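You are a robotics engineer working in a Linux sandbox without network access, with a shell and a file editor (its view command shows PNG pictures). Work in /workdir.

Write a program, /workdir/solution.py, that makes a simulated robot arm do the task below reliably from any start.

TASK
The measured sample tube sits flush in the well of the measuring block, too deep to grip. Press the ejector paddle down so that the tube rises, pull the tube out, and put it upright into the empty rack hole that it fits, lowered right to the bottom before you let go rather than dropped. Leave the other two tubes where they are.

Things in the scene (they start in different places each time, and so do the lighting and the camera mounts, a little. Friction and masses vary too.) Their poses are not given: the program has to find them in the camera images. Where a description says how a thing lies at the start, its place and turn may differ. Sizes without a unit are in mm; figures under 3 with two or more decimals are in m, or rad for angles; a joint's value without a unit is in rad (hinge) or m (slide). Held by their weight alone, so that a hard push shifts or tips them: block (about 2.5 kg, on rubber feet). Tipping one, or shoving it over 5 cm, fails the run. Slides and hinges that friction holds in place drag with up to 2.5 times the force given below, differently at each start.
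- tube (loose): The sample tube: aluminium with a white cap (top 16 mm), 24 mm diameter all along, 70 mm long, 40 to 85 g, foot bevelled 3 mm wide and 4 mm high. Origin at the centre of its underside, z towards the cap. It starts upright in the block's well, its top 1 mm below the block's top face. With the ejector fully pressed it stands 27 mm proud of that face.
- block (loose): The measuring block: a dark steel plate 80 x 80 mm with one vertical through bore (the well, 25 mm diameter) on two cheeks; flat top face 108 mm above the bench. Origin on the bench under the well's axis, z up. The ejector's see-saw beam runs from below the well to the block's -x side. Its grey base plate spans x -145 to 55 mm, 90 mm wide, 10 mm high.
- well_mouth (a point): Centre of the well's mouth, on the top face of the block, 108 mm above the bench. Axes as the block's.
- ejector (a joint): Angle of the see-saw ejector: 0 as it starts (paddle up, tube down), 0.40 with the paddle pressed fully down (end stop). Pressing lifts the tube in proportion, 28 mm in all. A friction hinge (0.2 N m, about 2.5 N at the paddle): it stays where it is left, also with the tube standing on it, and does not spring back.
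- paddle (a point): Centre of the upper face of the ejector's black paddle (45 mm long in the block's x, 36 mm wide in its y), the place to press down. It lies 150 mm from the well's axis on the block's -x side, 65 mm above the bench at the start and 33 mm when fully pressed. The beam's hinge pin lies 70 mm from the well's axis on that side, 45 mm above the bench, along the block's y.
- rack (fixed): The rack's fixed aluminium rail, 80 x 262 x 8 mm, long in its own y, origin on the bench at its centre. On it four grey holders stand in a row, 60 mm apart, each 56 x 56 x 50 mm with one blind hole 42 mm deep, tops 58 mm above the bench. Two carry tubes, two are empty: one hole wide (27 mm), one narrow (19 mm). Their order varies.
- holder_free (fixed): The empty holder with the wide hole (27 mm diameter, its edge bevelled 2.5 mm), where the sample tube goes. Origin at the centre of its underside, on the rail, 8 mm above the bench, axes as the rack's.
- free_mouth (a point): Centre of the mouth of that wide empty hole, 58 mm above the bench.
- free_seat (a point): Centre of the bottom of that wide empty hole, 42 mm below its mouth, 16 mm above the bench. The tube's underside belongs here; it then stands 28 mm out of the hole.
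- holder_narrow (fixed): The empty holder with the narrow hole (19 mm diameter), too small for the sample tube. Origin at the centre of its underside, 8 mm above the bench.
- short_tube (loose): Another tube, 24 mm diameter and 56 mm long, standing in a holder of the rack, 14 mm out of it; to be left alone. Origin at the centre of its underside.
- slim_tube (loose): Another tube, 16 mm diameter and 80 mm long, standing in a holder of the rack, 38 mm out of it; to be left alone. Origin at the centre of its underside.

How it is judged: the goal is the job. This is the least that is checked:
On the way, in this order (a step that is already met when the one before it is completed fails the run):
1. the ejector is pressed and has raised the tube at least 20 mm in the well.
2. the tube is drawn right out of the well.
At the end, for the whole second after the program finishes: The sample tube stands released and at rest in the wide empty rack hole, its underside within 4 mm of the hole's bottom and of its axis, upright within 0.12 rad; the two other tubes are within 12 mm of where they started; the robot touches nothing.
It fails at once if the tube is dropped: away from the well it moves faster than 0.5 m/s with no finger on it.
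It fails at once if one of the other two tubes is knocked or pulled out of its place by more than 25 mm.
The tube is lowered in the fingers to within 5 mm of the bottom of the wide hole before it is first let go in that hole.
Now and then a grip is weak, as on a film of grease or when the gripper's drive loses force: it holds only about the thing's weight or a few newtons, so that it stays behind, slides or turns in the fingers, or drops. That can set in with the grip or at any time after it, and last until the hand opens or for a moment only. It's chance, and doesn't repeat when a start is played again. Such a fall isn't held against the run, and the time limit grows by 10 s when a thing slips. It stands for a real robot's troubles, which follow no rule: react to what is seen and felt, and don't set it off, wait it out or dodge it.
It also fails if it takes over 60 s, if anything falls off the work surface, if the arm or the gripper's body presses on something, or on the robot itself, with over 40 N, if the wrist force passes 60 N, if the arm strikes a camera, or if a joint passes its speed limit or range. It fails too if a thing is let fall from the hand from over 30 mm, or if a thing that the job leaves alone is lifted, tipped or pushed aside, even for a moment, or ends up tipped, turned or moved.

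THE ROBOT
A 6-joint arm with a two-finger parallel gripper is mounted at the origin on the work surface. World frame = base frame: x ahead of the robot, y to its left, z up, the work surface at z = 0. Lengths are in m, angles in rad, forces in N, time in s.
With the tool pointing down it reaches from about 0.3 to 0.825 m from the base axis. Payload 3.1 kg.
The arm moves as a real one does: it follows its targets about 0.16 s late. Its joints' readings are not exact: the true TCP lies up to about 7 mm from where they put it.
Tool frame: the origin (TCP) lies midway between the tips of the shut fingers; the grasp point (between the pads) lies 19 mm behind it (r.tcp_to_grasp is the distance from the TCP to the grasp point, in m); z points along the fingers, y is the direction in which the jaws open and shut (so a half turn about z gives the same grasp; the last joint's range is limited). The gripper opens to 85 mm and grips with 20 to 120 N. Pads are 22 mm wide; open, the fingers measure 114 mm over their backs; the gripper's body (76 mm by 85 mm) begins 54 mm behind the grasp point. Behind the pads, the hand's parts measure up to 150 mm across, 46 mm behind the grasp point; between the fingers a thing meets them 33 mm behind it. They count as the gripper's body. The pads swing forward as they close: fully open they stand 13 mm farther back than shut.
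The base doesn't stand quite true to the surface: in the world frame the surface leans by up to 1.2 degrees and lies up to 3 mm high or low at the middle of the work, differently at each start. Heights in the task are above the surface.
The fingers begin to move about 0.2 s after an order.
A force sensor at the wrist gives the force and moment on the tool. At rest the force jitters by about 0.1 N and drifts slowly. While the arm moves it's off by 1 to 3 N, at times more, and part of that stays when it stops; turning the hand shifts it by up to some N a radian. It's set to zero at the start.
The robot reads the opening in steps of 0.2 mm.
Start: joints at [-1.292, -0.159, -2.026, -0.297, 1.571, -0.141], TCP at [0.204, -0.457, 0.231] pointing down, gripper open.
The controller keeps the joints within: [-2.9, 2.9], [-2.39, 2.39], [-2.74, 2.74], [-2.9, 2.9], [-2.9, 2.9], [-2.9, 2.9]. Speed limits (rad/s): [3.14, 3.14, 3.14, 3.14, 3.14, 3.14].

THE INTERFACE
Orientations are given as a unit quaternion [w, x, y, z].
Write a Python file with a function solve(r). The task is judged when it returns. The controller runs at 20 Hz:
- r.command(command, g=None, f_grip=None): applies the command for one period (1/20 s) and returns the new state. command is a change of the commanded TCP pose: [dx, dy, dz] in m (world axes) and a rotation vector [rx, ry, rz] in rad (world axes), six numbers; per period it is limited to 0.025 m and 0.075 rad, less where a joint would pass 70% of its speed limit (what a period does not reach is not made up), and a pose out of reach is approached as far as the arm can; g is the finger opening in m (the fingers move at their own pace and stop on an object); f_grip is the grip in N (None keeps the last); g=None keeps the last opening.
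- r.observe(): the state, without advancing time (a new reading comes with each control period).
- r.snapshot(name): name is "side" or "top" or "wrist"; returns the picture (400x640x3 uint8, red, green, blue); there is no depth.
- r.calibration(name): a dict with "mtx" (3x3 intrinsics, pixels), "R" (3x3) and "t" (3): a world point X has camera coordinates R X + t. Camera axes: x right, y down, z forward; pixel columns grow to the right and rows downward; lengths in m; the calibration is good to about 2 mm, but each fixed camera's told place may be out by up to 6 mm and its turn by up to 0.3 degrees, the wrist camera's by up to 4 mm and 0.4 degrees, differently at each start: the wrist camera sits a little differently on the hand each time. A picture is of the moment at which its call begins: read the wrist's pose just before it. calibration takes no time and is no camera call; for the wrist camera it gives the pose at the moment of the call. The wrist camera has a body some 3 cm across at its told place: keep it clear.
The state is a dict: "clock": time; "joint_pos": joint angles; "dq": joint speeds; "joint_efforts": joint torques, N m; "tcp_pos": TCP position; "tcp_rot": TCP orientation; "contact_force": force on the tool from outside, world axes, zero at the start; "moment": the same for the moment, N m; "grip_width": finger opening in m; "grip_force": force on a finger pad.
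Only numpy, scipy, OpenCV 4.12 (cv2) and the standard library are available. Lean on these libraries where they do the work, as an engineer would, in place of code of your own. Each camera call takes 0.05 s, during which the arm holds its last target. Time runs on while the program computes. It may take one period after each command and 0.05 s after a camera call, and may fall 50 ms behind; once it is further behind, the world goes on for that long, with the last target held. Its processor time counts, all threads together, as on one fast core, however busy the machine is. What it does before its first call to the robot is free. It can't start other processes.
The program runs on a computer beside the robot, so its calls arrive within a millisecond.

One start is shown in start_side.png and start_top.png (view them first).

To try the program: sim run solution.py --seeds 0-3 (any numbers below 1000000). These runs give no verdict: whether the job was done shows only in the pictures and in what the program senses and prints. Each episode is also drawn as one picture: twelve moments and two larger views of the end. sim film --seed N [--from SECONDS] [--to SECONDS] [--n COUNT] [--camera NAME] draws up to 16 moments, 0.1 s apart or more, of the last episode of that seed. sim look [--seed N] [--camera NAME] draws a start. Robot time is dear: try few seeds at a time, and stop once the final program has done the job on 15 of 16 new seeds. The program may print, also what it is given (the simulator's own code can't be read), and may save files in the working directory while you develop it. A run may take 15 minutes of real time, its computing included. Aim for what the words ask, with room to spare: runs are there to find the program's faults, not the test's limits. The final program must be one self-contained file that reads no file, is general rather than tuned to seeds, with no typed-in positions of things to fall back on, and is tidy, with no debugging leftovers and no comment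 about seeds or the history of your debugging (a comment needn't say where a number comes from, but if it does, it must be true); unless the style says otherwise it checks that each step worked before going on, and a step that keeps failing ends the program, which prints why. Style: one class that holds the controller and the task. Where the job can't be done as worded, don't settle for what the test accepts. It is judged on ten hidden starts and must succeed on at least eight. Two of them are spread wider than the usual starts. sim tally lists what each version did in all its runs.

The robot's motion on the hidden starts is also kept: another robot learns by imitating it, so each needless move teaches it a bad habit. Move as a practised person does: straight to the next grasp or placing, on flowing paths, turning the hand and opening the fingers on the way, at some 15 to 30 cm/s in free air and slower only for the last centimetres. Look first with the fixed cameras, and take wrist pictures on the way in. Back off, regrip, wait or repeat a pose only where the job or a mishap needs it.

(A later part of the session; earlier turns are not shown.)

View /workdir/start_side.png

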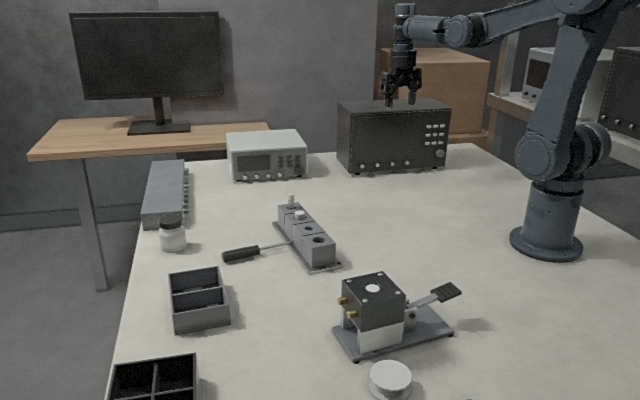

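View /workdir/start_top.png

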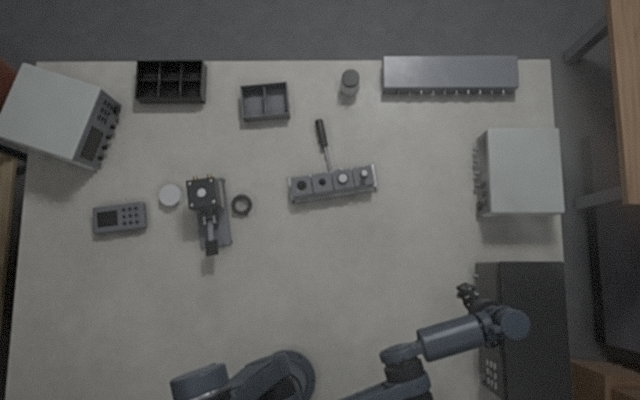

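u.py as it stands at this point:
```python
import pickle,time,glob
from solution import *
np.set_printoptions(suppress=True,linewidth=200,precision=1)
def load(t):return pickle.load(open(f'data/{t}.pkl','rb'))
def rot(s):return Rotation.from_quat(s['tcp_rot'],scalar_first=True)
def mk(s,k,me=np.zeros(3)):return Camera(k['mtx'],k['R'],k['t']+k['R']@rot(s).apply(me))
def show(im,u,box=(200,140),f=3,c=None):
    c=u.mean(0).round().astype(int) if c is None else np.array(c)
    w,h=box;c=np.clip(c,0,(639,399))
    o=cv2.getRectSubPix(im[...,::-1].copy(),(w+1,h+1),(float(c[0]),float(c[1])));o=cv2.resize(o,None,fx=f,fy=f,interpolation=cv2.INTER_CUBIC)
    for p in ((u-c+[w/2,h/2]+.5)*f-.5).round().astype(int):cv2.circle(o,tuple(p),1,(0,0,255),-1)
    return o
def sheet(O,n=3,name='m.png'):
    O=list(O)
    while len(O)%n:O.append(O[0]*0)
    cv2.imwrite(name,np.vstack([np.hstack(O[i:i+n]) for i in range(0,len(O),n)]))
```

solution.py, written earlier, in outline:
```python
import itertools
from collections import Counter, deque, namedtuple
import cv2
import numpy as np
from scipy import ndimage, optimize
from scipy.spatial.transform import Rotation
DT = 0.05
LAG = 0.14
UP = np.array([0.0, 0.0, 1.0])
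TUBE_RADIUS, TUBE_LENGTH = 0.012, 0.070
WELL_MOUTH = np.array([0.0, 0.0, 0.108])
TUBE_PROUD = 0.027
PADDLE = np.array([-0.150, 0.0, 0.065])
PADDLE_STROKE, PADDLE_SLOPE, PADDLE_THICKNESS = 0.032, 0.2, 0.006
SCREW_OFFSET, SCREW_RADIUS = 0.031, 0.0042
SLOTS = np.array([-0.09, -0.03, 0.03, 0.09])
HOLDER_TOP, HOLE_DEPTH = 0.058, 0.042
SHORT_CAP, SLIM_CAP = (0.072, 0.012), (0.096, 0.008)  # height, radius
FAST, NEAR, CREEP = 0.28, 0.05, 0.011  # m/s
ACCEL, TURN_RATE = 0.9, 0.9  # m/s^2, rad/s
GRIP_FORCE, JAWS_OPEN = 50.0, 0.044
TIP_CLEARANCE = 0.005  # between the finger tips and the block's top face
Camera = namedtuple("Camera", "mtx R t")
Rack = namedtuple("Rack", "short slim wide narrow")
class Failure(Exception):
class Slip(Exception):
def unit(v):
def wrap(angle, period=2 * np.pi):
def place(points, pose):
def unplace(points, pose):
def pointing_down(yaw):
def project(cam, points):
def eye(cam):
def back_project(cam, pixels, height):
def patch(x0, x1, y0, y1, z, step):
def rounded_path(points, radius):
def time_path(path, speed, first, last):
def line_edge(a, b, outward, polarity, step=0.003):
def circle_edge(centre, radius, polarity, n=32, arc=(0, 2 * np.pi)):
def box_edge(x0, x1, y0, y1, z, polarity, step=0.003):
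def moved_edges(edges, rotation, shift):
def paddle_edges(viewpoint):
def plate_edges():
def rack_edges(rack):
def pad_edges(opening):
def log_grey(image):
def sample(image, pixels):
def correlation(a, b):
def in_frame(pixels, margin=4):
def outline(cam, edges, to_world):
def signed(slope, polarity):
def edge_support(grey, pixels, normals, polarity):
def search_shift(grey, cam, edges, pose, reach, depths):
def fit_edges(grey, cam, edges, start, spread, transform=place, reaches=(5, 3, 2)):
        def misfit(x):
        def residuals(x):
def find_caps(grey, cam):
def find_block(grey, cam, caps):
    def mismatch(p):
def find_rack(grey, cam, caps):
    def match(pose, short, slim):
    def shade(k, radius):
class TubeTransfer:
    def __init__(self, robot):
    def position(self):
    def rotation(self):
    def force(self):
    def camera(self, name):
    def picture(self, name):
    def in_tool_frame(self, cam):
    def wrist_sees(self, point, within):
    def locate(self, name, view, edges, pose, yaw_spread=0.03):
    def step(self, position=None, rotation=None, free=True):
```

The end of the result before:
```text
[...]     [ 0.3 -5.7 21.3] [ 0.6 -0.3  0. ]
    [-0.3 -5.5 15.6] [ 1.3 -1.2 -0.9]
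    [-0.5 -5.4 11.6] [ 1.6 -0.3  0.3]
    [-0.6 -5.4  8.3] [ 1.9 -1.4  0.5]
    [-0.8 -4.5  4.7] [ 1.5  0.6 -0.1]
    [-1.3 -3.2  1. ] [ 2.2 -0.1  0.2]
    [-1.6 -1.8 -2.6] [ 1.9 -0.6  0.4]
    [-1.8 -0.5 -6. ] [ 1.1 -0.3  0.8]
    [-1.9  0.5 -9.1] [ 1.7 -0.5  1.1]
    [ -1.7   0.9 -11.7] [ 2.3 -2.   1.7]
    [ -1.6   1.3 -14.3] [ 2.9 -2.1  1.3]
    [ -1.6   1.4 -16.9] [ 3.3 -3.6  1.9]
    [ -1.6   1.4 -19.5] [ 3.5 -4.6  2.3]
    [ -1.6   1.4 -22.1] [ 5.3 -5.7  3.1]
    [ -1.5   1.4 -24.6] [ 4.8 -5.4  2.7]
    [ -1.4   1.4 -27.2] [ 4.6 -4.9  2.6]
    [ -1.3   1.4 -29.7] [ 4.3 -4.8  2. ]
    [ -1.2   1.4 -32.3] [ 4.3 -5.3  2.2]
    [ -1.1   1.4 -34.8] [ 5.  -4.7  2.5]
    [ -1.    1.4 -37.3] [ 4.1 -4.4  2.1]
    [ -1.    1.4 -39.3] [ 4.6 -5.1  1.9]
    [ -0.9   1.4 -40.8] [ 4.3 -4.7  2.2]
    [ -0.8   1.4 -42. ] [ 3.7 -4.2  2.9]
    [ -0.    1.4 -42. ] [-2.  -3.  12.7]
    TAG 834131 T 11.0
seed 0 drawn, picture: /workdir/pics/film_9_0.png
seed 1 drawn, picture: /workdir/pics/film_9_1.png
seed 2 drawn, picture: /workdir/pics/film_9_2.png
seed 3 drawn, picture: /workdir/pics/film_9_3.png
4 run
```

```bash
cd /workdir; cat > t7.py <<'E'
from u import *
from scipy.signal import lfilter
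img=np.full((1600,1800,3),255,'u1')
for j,t in enumerate(('r849785','r885389','r776668','r834131')):
    d=load(t);T=np.array([l[0]['clock'] for l in d['L']]);P=np.array([l[0]['tcp_pos'] for l in d['L']]);C=np.cumsum([l[1][:3] for l in d['L']],0)+P[0]
    # polar: tangential, radial, z
    def pol(P):return np.c_[np.arctan2(P[:,1],P[:,0])*.55,np.hypot(P[:,0],P[:,1]),P[:,2]]
    off=np.array([.2038,-.4565,.2312])-P[0];C=pol(C+off);P=pol(P)
    tt=np.arange(0,T[-1],.005);Ch=C[np.clip(np.searchsorted(T-.05,tt,side='right')-1,0,None)]
    def res(x):
        a=np.exp(-.005/x[1]);y=lfilter([1-a],[1,-a],Ch-Ch[0],axis=0)+Ch[0]
        return P-np.column_stack([np.interp(T-x[0],tt,c) for c in y.T])
    e=res([.1,.07]);v=np.gradient(P,T,axis=0)
    for k,c in enumerate([(0,160,0),(0,0,255),(255,0,0)]):
        cv2.polylines(img,[np.c_[T*140,200+400*j-e[:,k]*2e4].astype('i4')],False,c,2)
        cv2.polylines(img,[np.c_[T*140,200+400*j-v[:,k]*400].astype('i4')],False,c,1)
    cv2.line(img,(0,200+400*j),(1800,200+400*j),(0,0,0))
cv2.imwrite('m.png',img)
import solution
O=[]
for t,me,b in(('r849785',[-4,.8,-1.2],[555.2,157.3,11.3,-272]),('r885389',[-3.5,-3.2,-.4],[507.3,282.1,5.7,325]),('r776668',[-5,.1,.8],[530.9,184.3,8.6,-280]),('r834131',[-1.7,-.4,-1.4],[653,169,7.3,66])):
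    d=load(t);b=np.array(b)/1e3
    for n,s,k,im in d['S'][2:]:
        cam=mk(s,k,np.array(me)/1e3);g=log_grey(im)
        if s['clock']<4:
            for th in(0.002,.004,.006):
                solution.PADDLE_THICKNESS=th;E=paddle_edges(unplace(eye(cam),b))
                p=search_shift(g,cam,E,b,.022,(0,));q,sh=fit_edges(g,cam,E,p,(.01,.01,.01,.003));print(((q-b)*1e3),round(sh,2),end=' | ')
            print()
        elif s['grip_width']<.03:
            O.append(show(im,np.zeros((0,2)),(150,150),2,(290,240)))
sheet(O[:48],6,'m2.png')
E
python t7.py
```

View /workdir/m.png

View /workdir/m2.png

```text
[ 0.2  1.8  0.8 -0.2] 0.86 | [-0.6  4.6 -3.3  0.4] 0.89 | [-1.1  7.2 -7.3  0.6] 0.88 | 
[-0.2  3.6 -3.3  0.2] 0.91 | [-0.6  4.2 -4.7  0.3] 0.91 | [-1.   4.9 -6.1  0.2] 0.91 | 
[-0.2  3.1 -4.   0.3] 0.86 | [-0.3  3.2 -4.1  0.2] 0.86 | [-0.4  3.2 -4.3  0.1] 0.85 | 
[-1.4 -1.6  3.2 -2.4] 0.88 | [-2.2  1.4 -1.4 -1.9] 0.91 | [-3.3  4.6 -6.9 -2.5] 0.98 | 
[-2.   1.4 -1.1  1.4] 0.92 | [-2.7  2.3 -3.6  1.6] 0.92 | [-3.9  3.7 -7.6  2. ] 0.89 | 
[-1.6  1.2 -1.3  1. ] 0.92 | [-1.9  1.2 -2.2  0.3] 0.92 | [-2.4  1.2 -3.5 -0.6] 0.9 | 
[-1.6  0.9 -2.1  0.2] 0.76 | [-1.8  0.8 -2.3  0.4] 0.75 | [-1.9  0.8 -2.5  0.5] 0.75 | 
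[0.  1.7 0.1 2.6] 0.86 | [-0.3  3.8 -2.5  4. ] 0.86 | [-1.   6.7 -6.1  6. ] 0.85 | 
[-1.7  3.7 -6.3 -1.8] 0.9 | [ -3.3   5.3 -10.8  -2.8] 0.84 | [ -4.4   6.2 -13.6  -4.2] 0.86 | 
[-1.   2.6 -4.9  0.6] 0.9 | [-1.2  2.7 -5.1  0.8] 0.89 | [-1.3  2.7 -5.4  0.7] 0.89 | 
[ 1.2 -1.6  3.6 14.3] 0.8 | [ 0.7  3.2 -3.3 14.6] 0.85 | [ 0.4  6.8 -8.9 12.5] 0.84 | 
[ 1.1  2.7 -3.1 11.7] 0.89 | [ 0.6  3.7 -5.3 11.3] 0.9 | [-0.4  5.9 -9.3 14.5] 0.8 | 
[ 1.   1.6 -5.6  1.2] 0.9 | [ 0.8  1.7 -6.   1.2] 0.91 | [ 0.7  1.8 -6.4  1. ] 0.91 | 
[ 0.5  1.4 -6.6  1.7] 0.69 | [ 0.3  1.4 -6.7  2.1] 0.69 | [ 0.1  1.5 -6.9  2.7] 0.7 |
```

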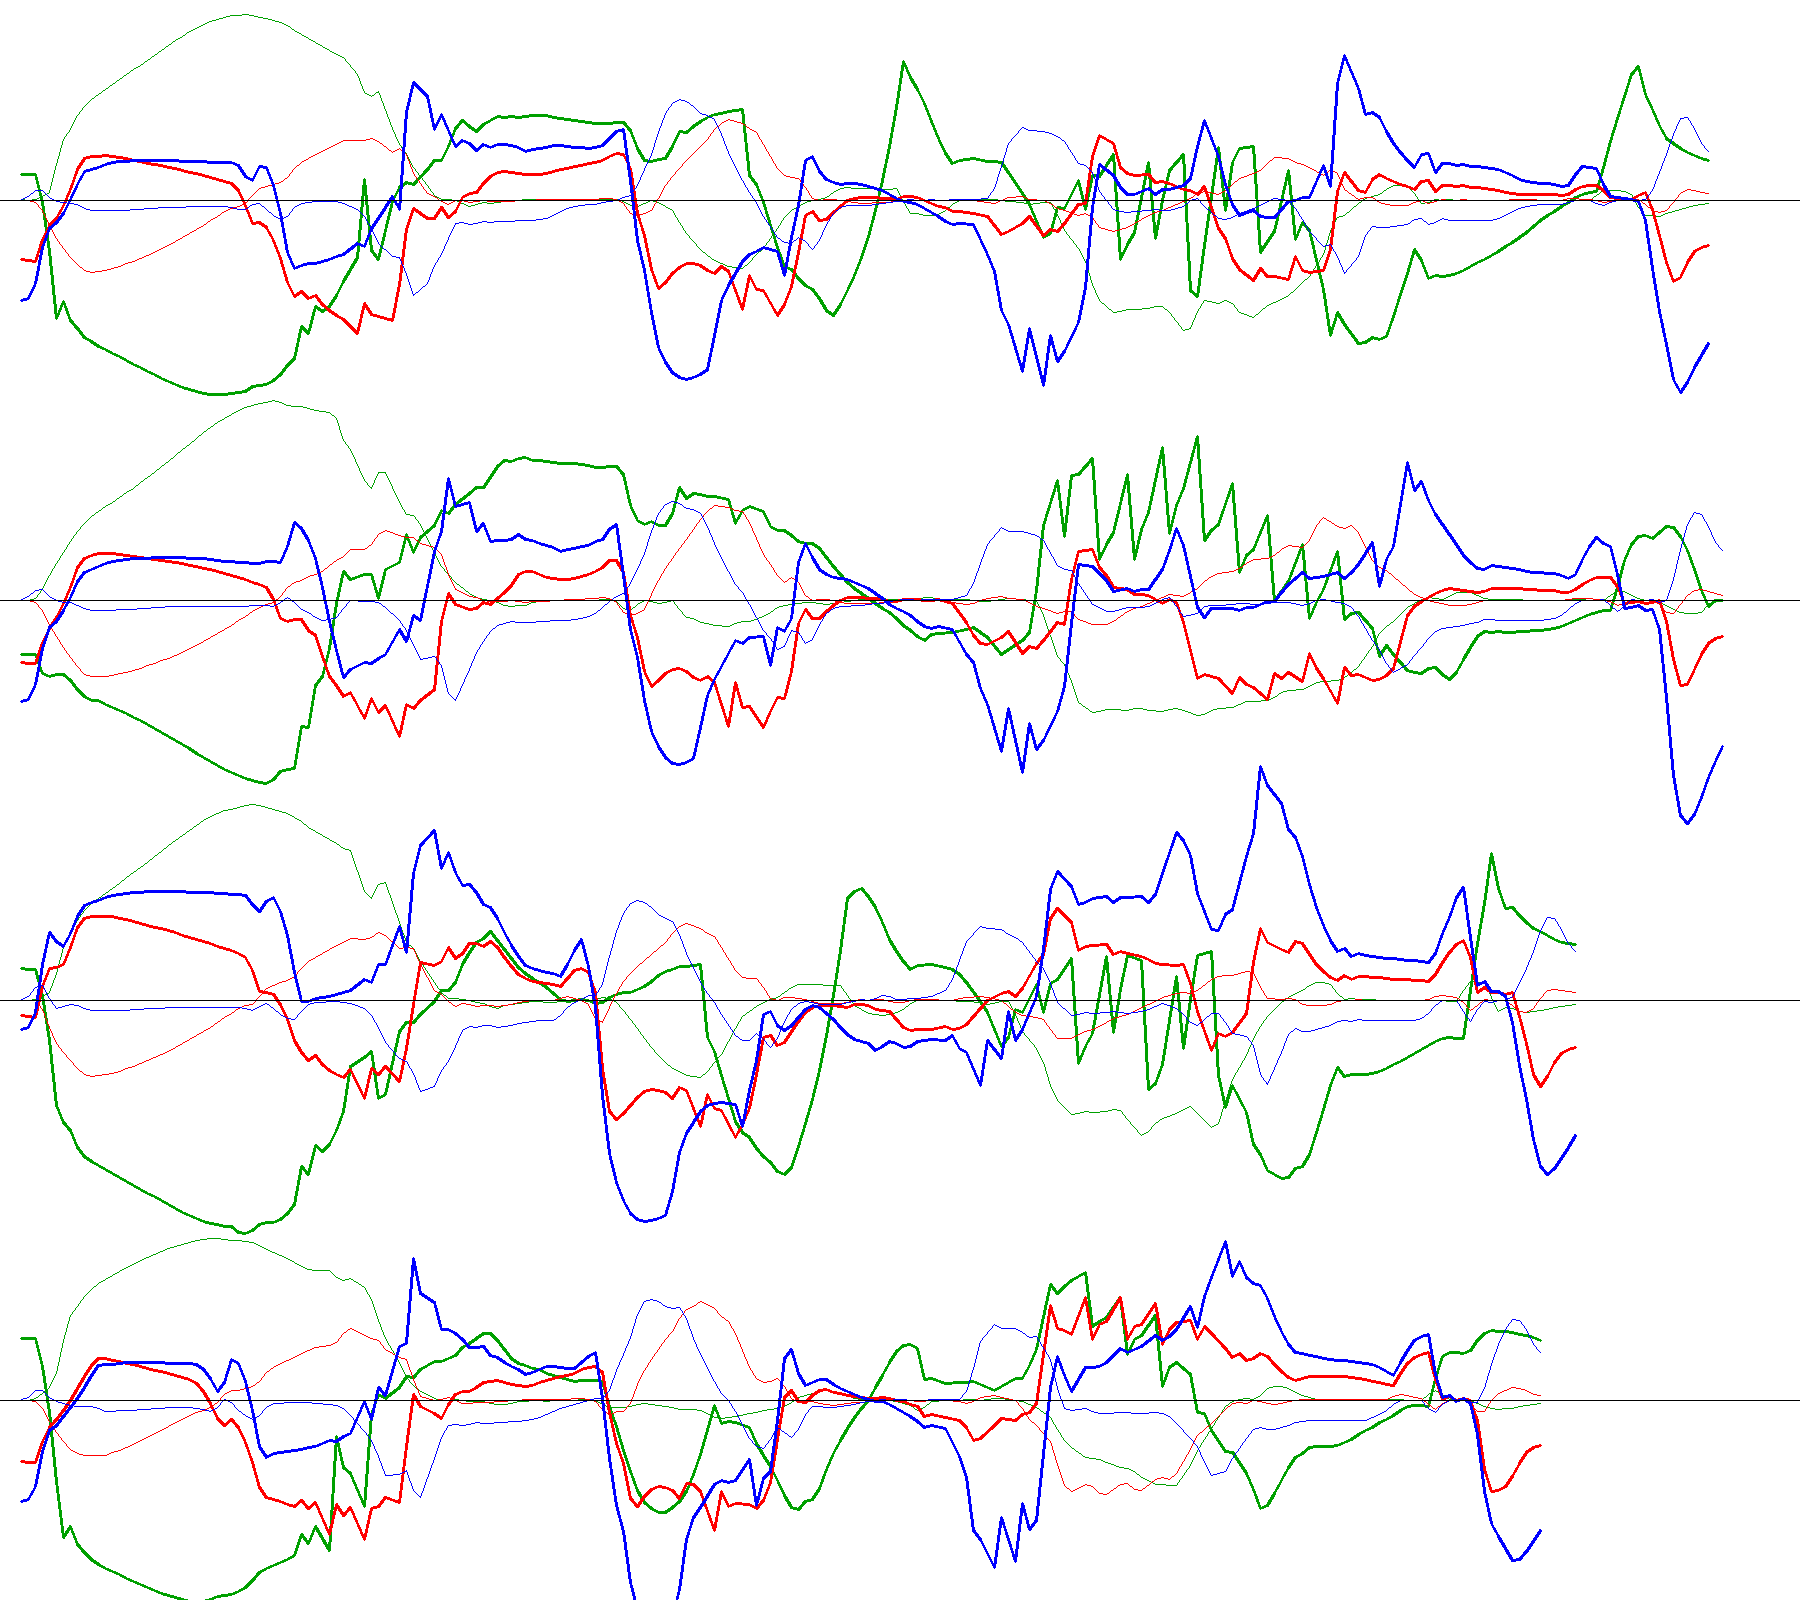

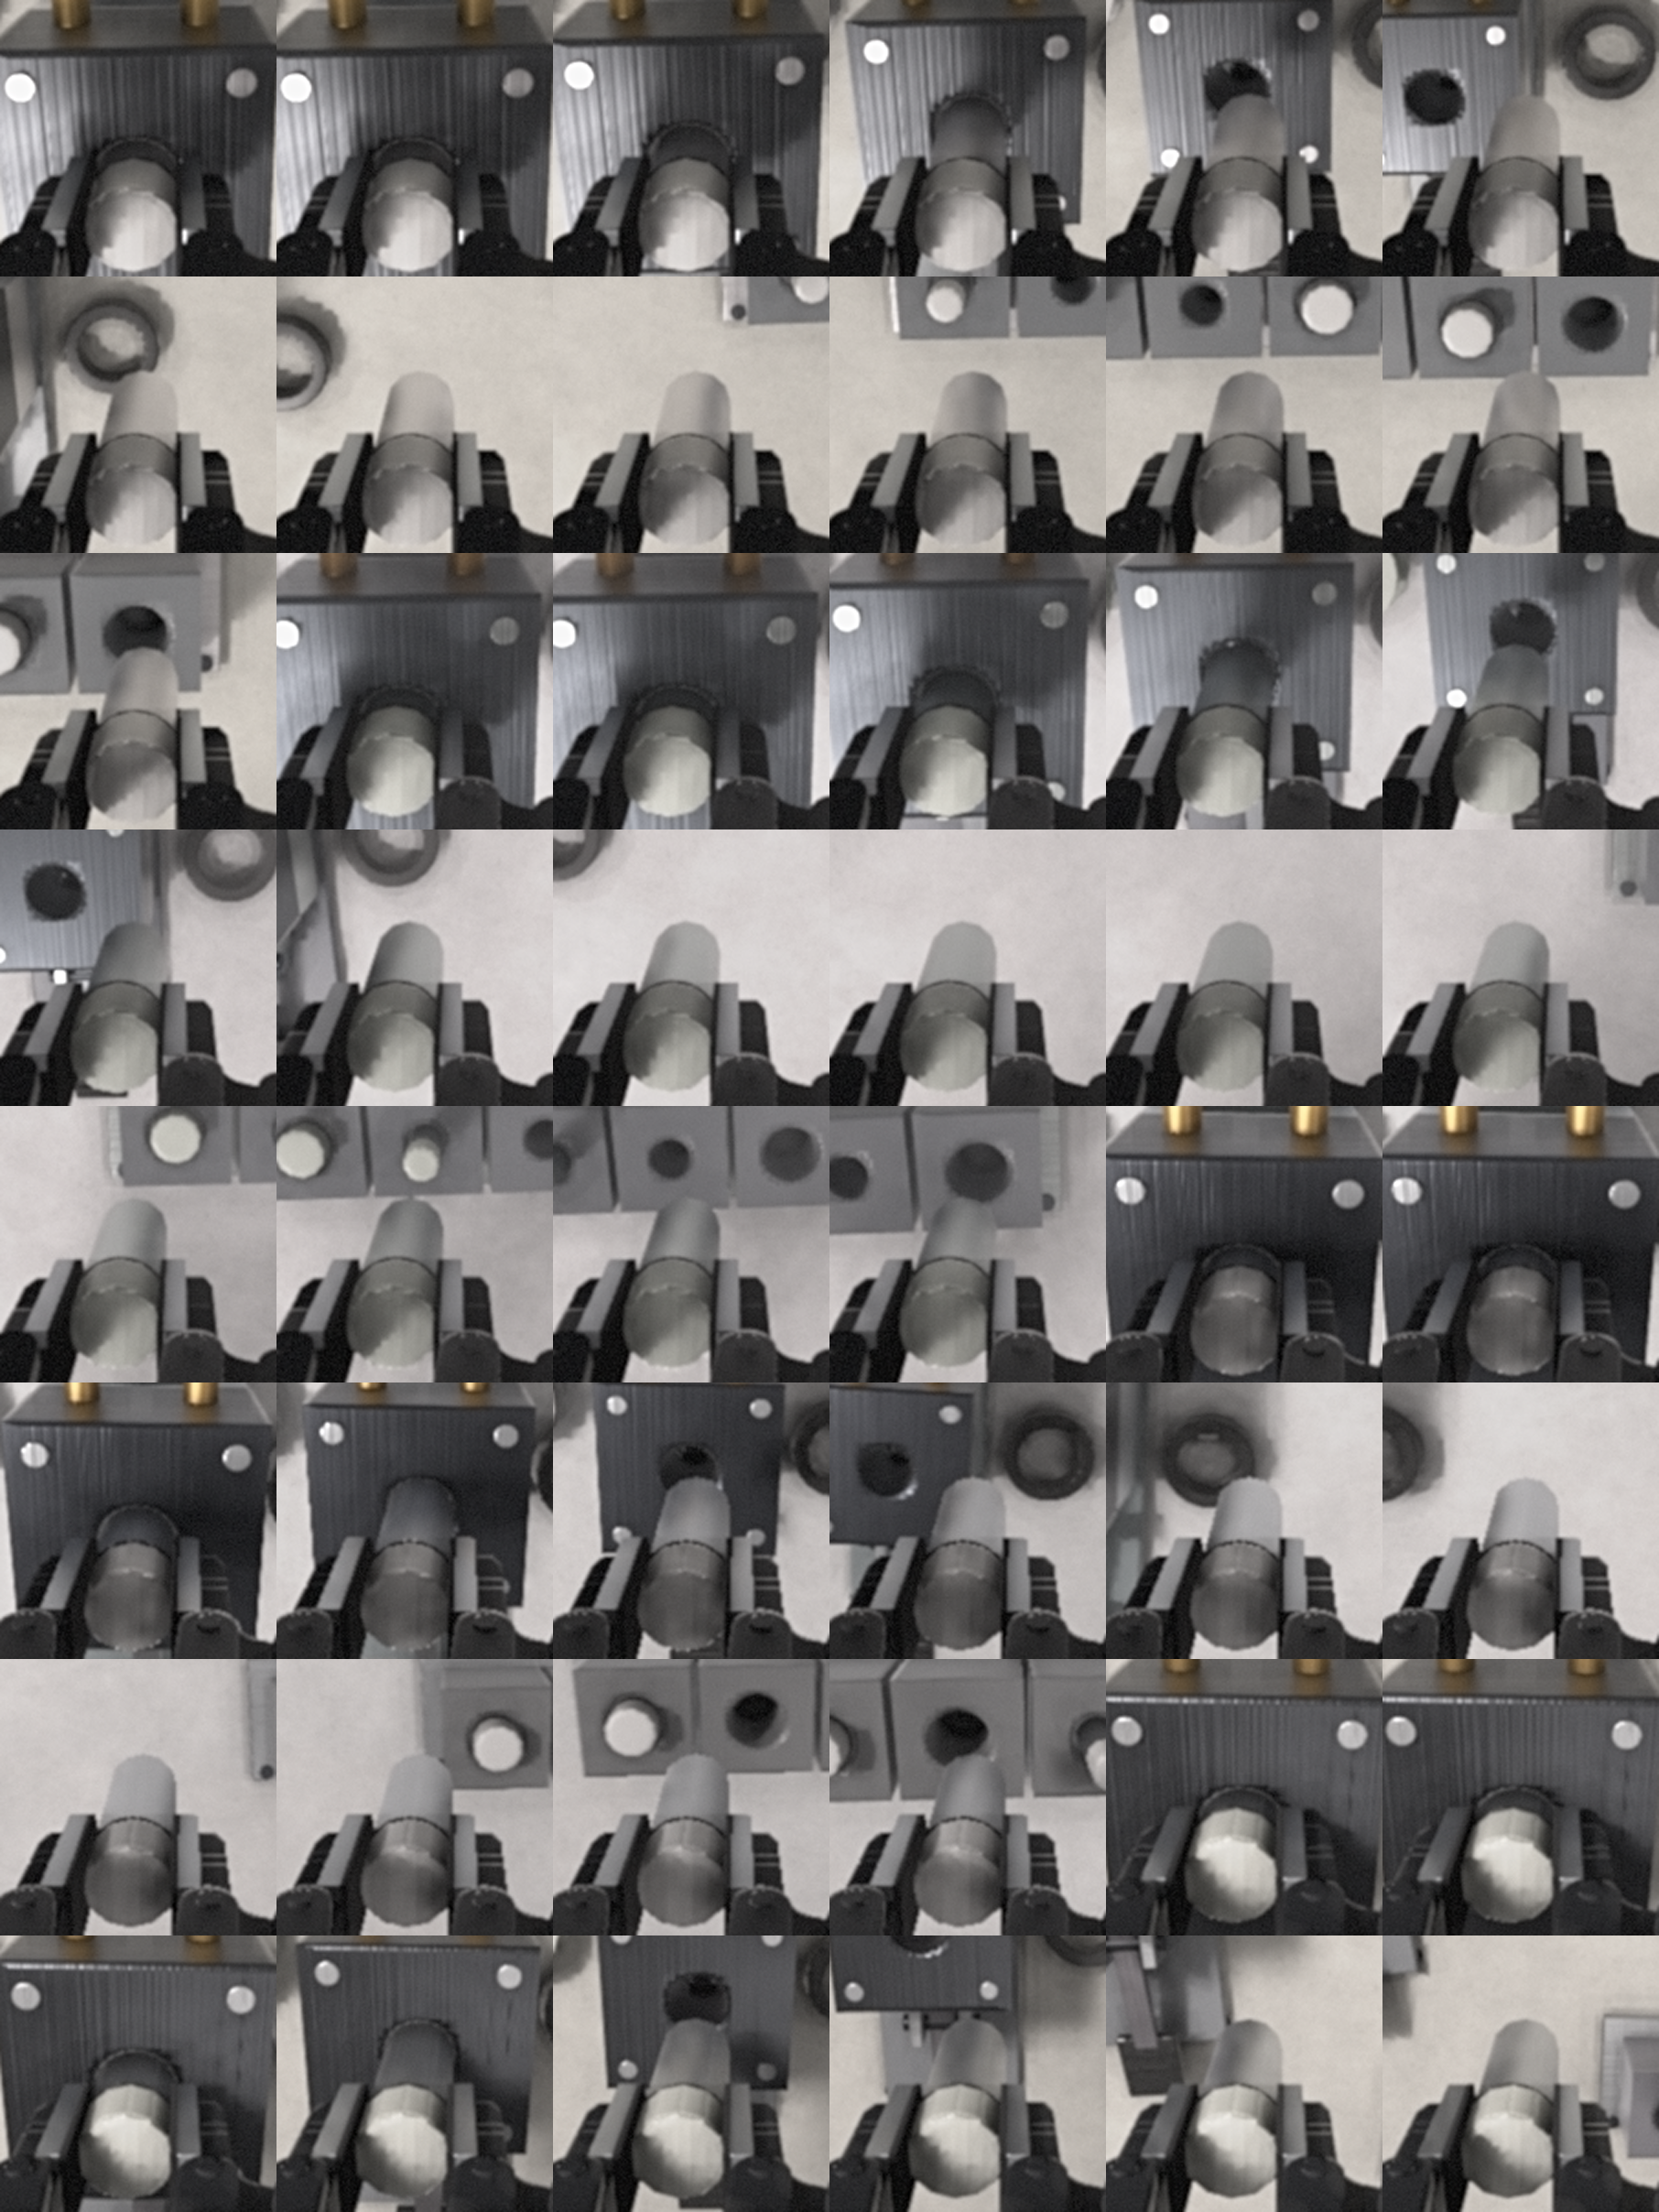

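```bash
cd /workdir; cat > t8.py <<'E'
from u import *
D=[]
for t in('e0','e1','r850365','r849785','r885389','r776668','r834131'):
    d=load(t);T=np.array([l[0]['clock'] for l in d['L']]);P=np.array([l[0]['tcp_pos'] for l in d['L']]);Q=np.array([l[0]['joint_pos'] for l in d['L']]);F=np.array([l[0]['joint_efforts'] for l in d['L']]);dq=np.array([l[0]['dq'] for l in d['L']])
    C=np.array([l[1] for l in d['L']]) if t[0]=='e' else np.cumsum([l[1][:3] for l in d['L']],0)
    C=C-(P[0] if t[0]=='e' else 0)+[.2038,-.4565,.2312]
    q=np.arctan2(C[:,1],C[:,0])-np.arcsin(.0707/np.hypot(C[:,0],C[:,1]))
    print(t,P[0]*1e3,Q[0]*1e3,(np.arctan2(P[:,1],P[:,0])-np.arcsin(.0707/np.hypot(P[:,0],P[:,1]))-Q[:,0]).std()*1e3)
    D.append((T,q,Q[:,0],F[:,0],dq[:,0]))
img=np.full((1500,1800,3),255,'u1')
for j,k in enumerate((0,2,3,4,5)):
    T,q,Q,F,dq=D[k];e=np.interp(T-.11,T,q)-Q
    for y,c in((e*1e4,(0,160,0)),(F*8,(0,0,255)),(dq*150,(255,0,0))):cv2.polylines(img,[np.c_[T*125,150+300*j-y].astype('i4')],False,c,2)
    cv2.line(img,(0,150+300*j),(1800,150+300*j),(0,0,0))
cv2.imwrite('m.png',img);pickle.dump(D,open('j1.pkl','wb'))
E
python t8.py
```

View /workdir/m.png

```text
e0 [ 199.8 -453.9  226.1] [-1296.6  -158.6 -2032.9  -289.3  1567.2  -141. ] 1.4160838617172038
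e1 [ 201.4 -453.3  226.1] [-1295.4  -158.6 -2032.9  -289.3  1571.7  -141. ] 1.8941017236902977
r850365 [ 204.  -452.2  226.1] [-1290.3  -158.5 -2032.9  -289.3  1573.   -141. ] 2.550604721924922
r849785 [ 204.  -452.2  226.1] [-1290.3  -158.6 -2032.9  -289.3  1573.   -141. ] 2.2142079876922187
r885389 [ 200.5 -453.7  226.1] [-1296.6  -158.6 -2032.9  -289.3  1570.3  -141. ] 1.2514696297231818
r776668 [ 205.1 -454.1  229.6] [-1289.3  -158.6 -2026.3  -289.1  1573.3  -141. ] 2.5792928464053917
r834131 [ 205.6 -451.5  226.1] [-1287.4  -158.6 -2032.9  -289.3  1574.4  -141. ] 1.692094876197023
```

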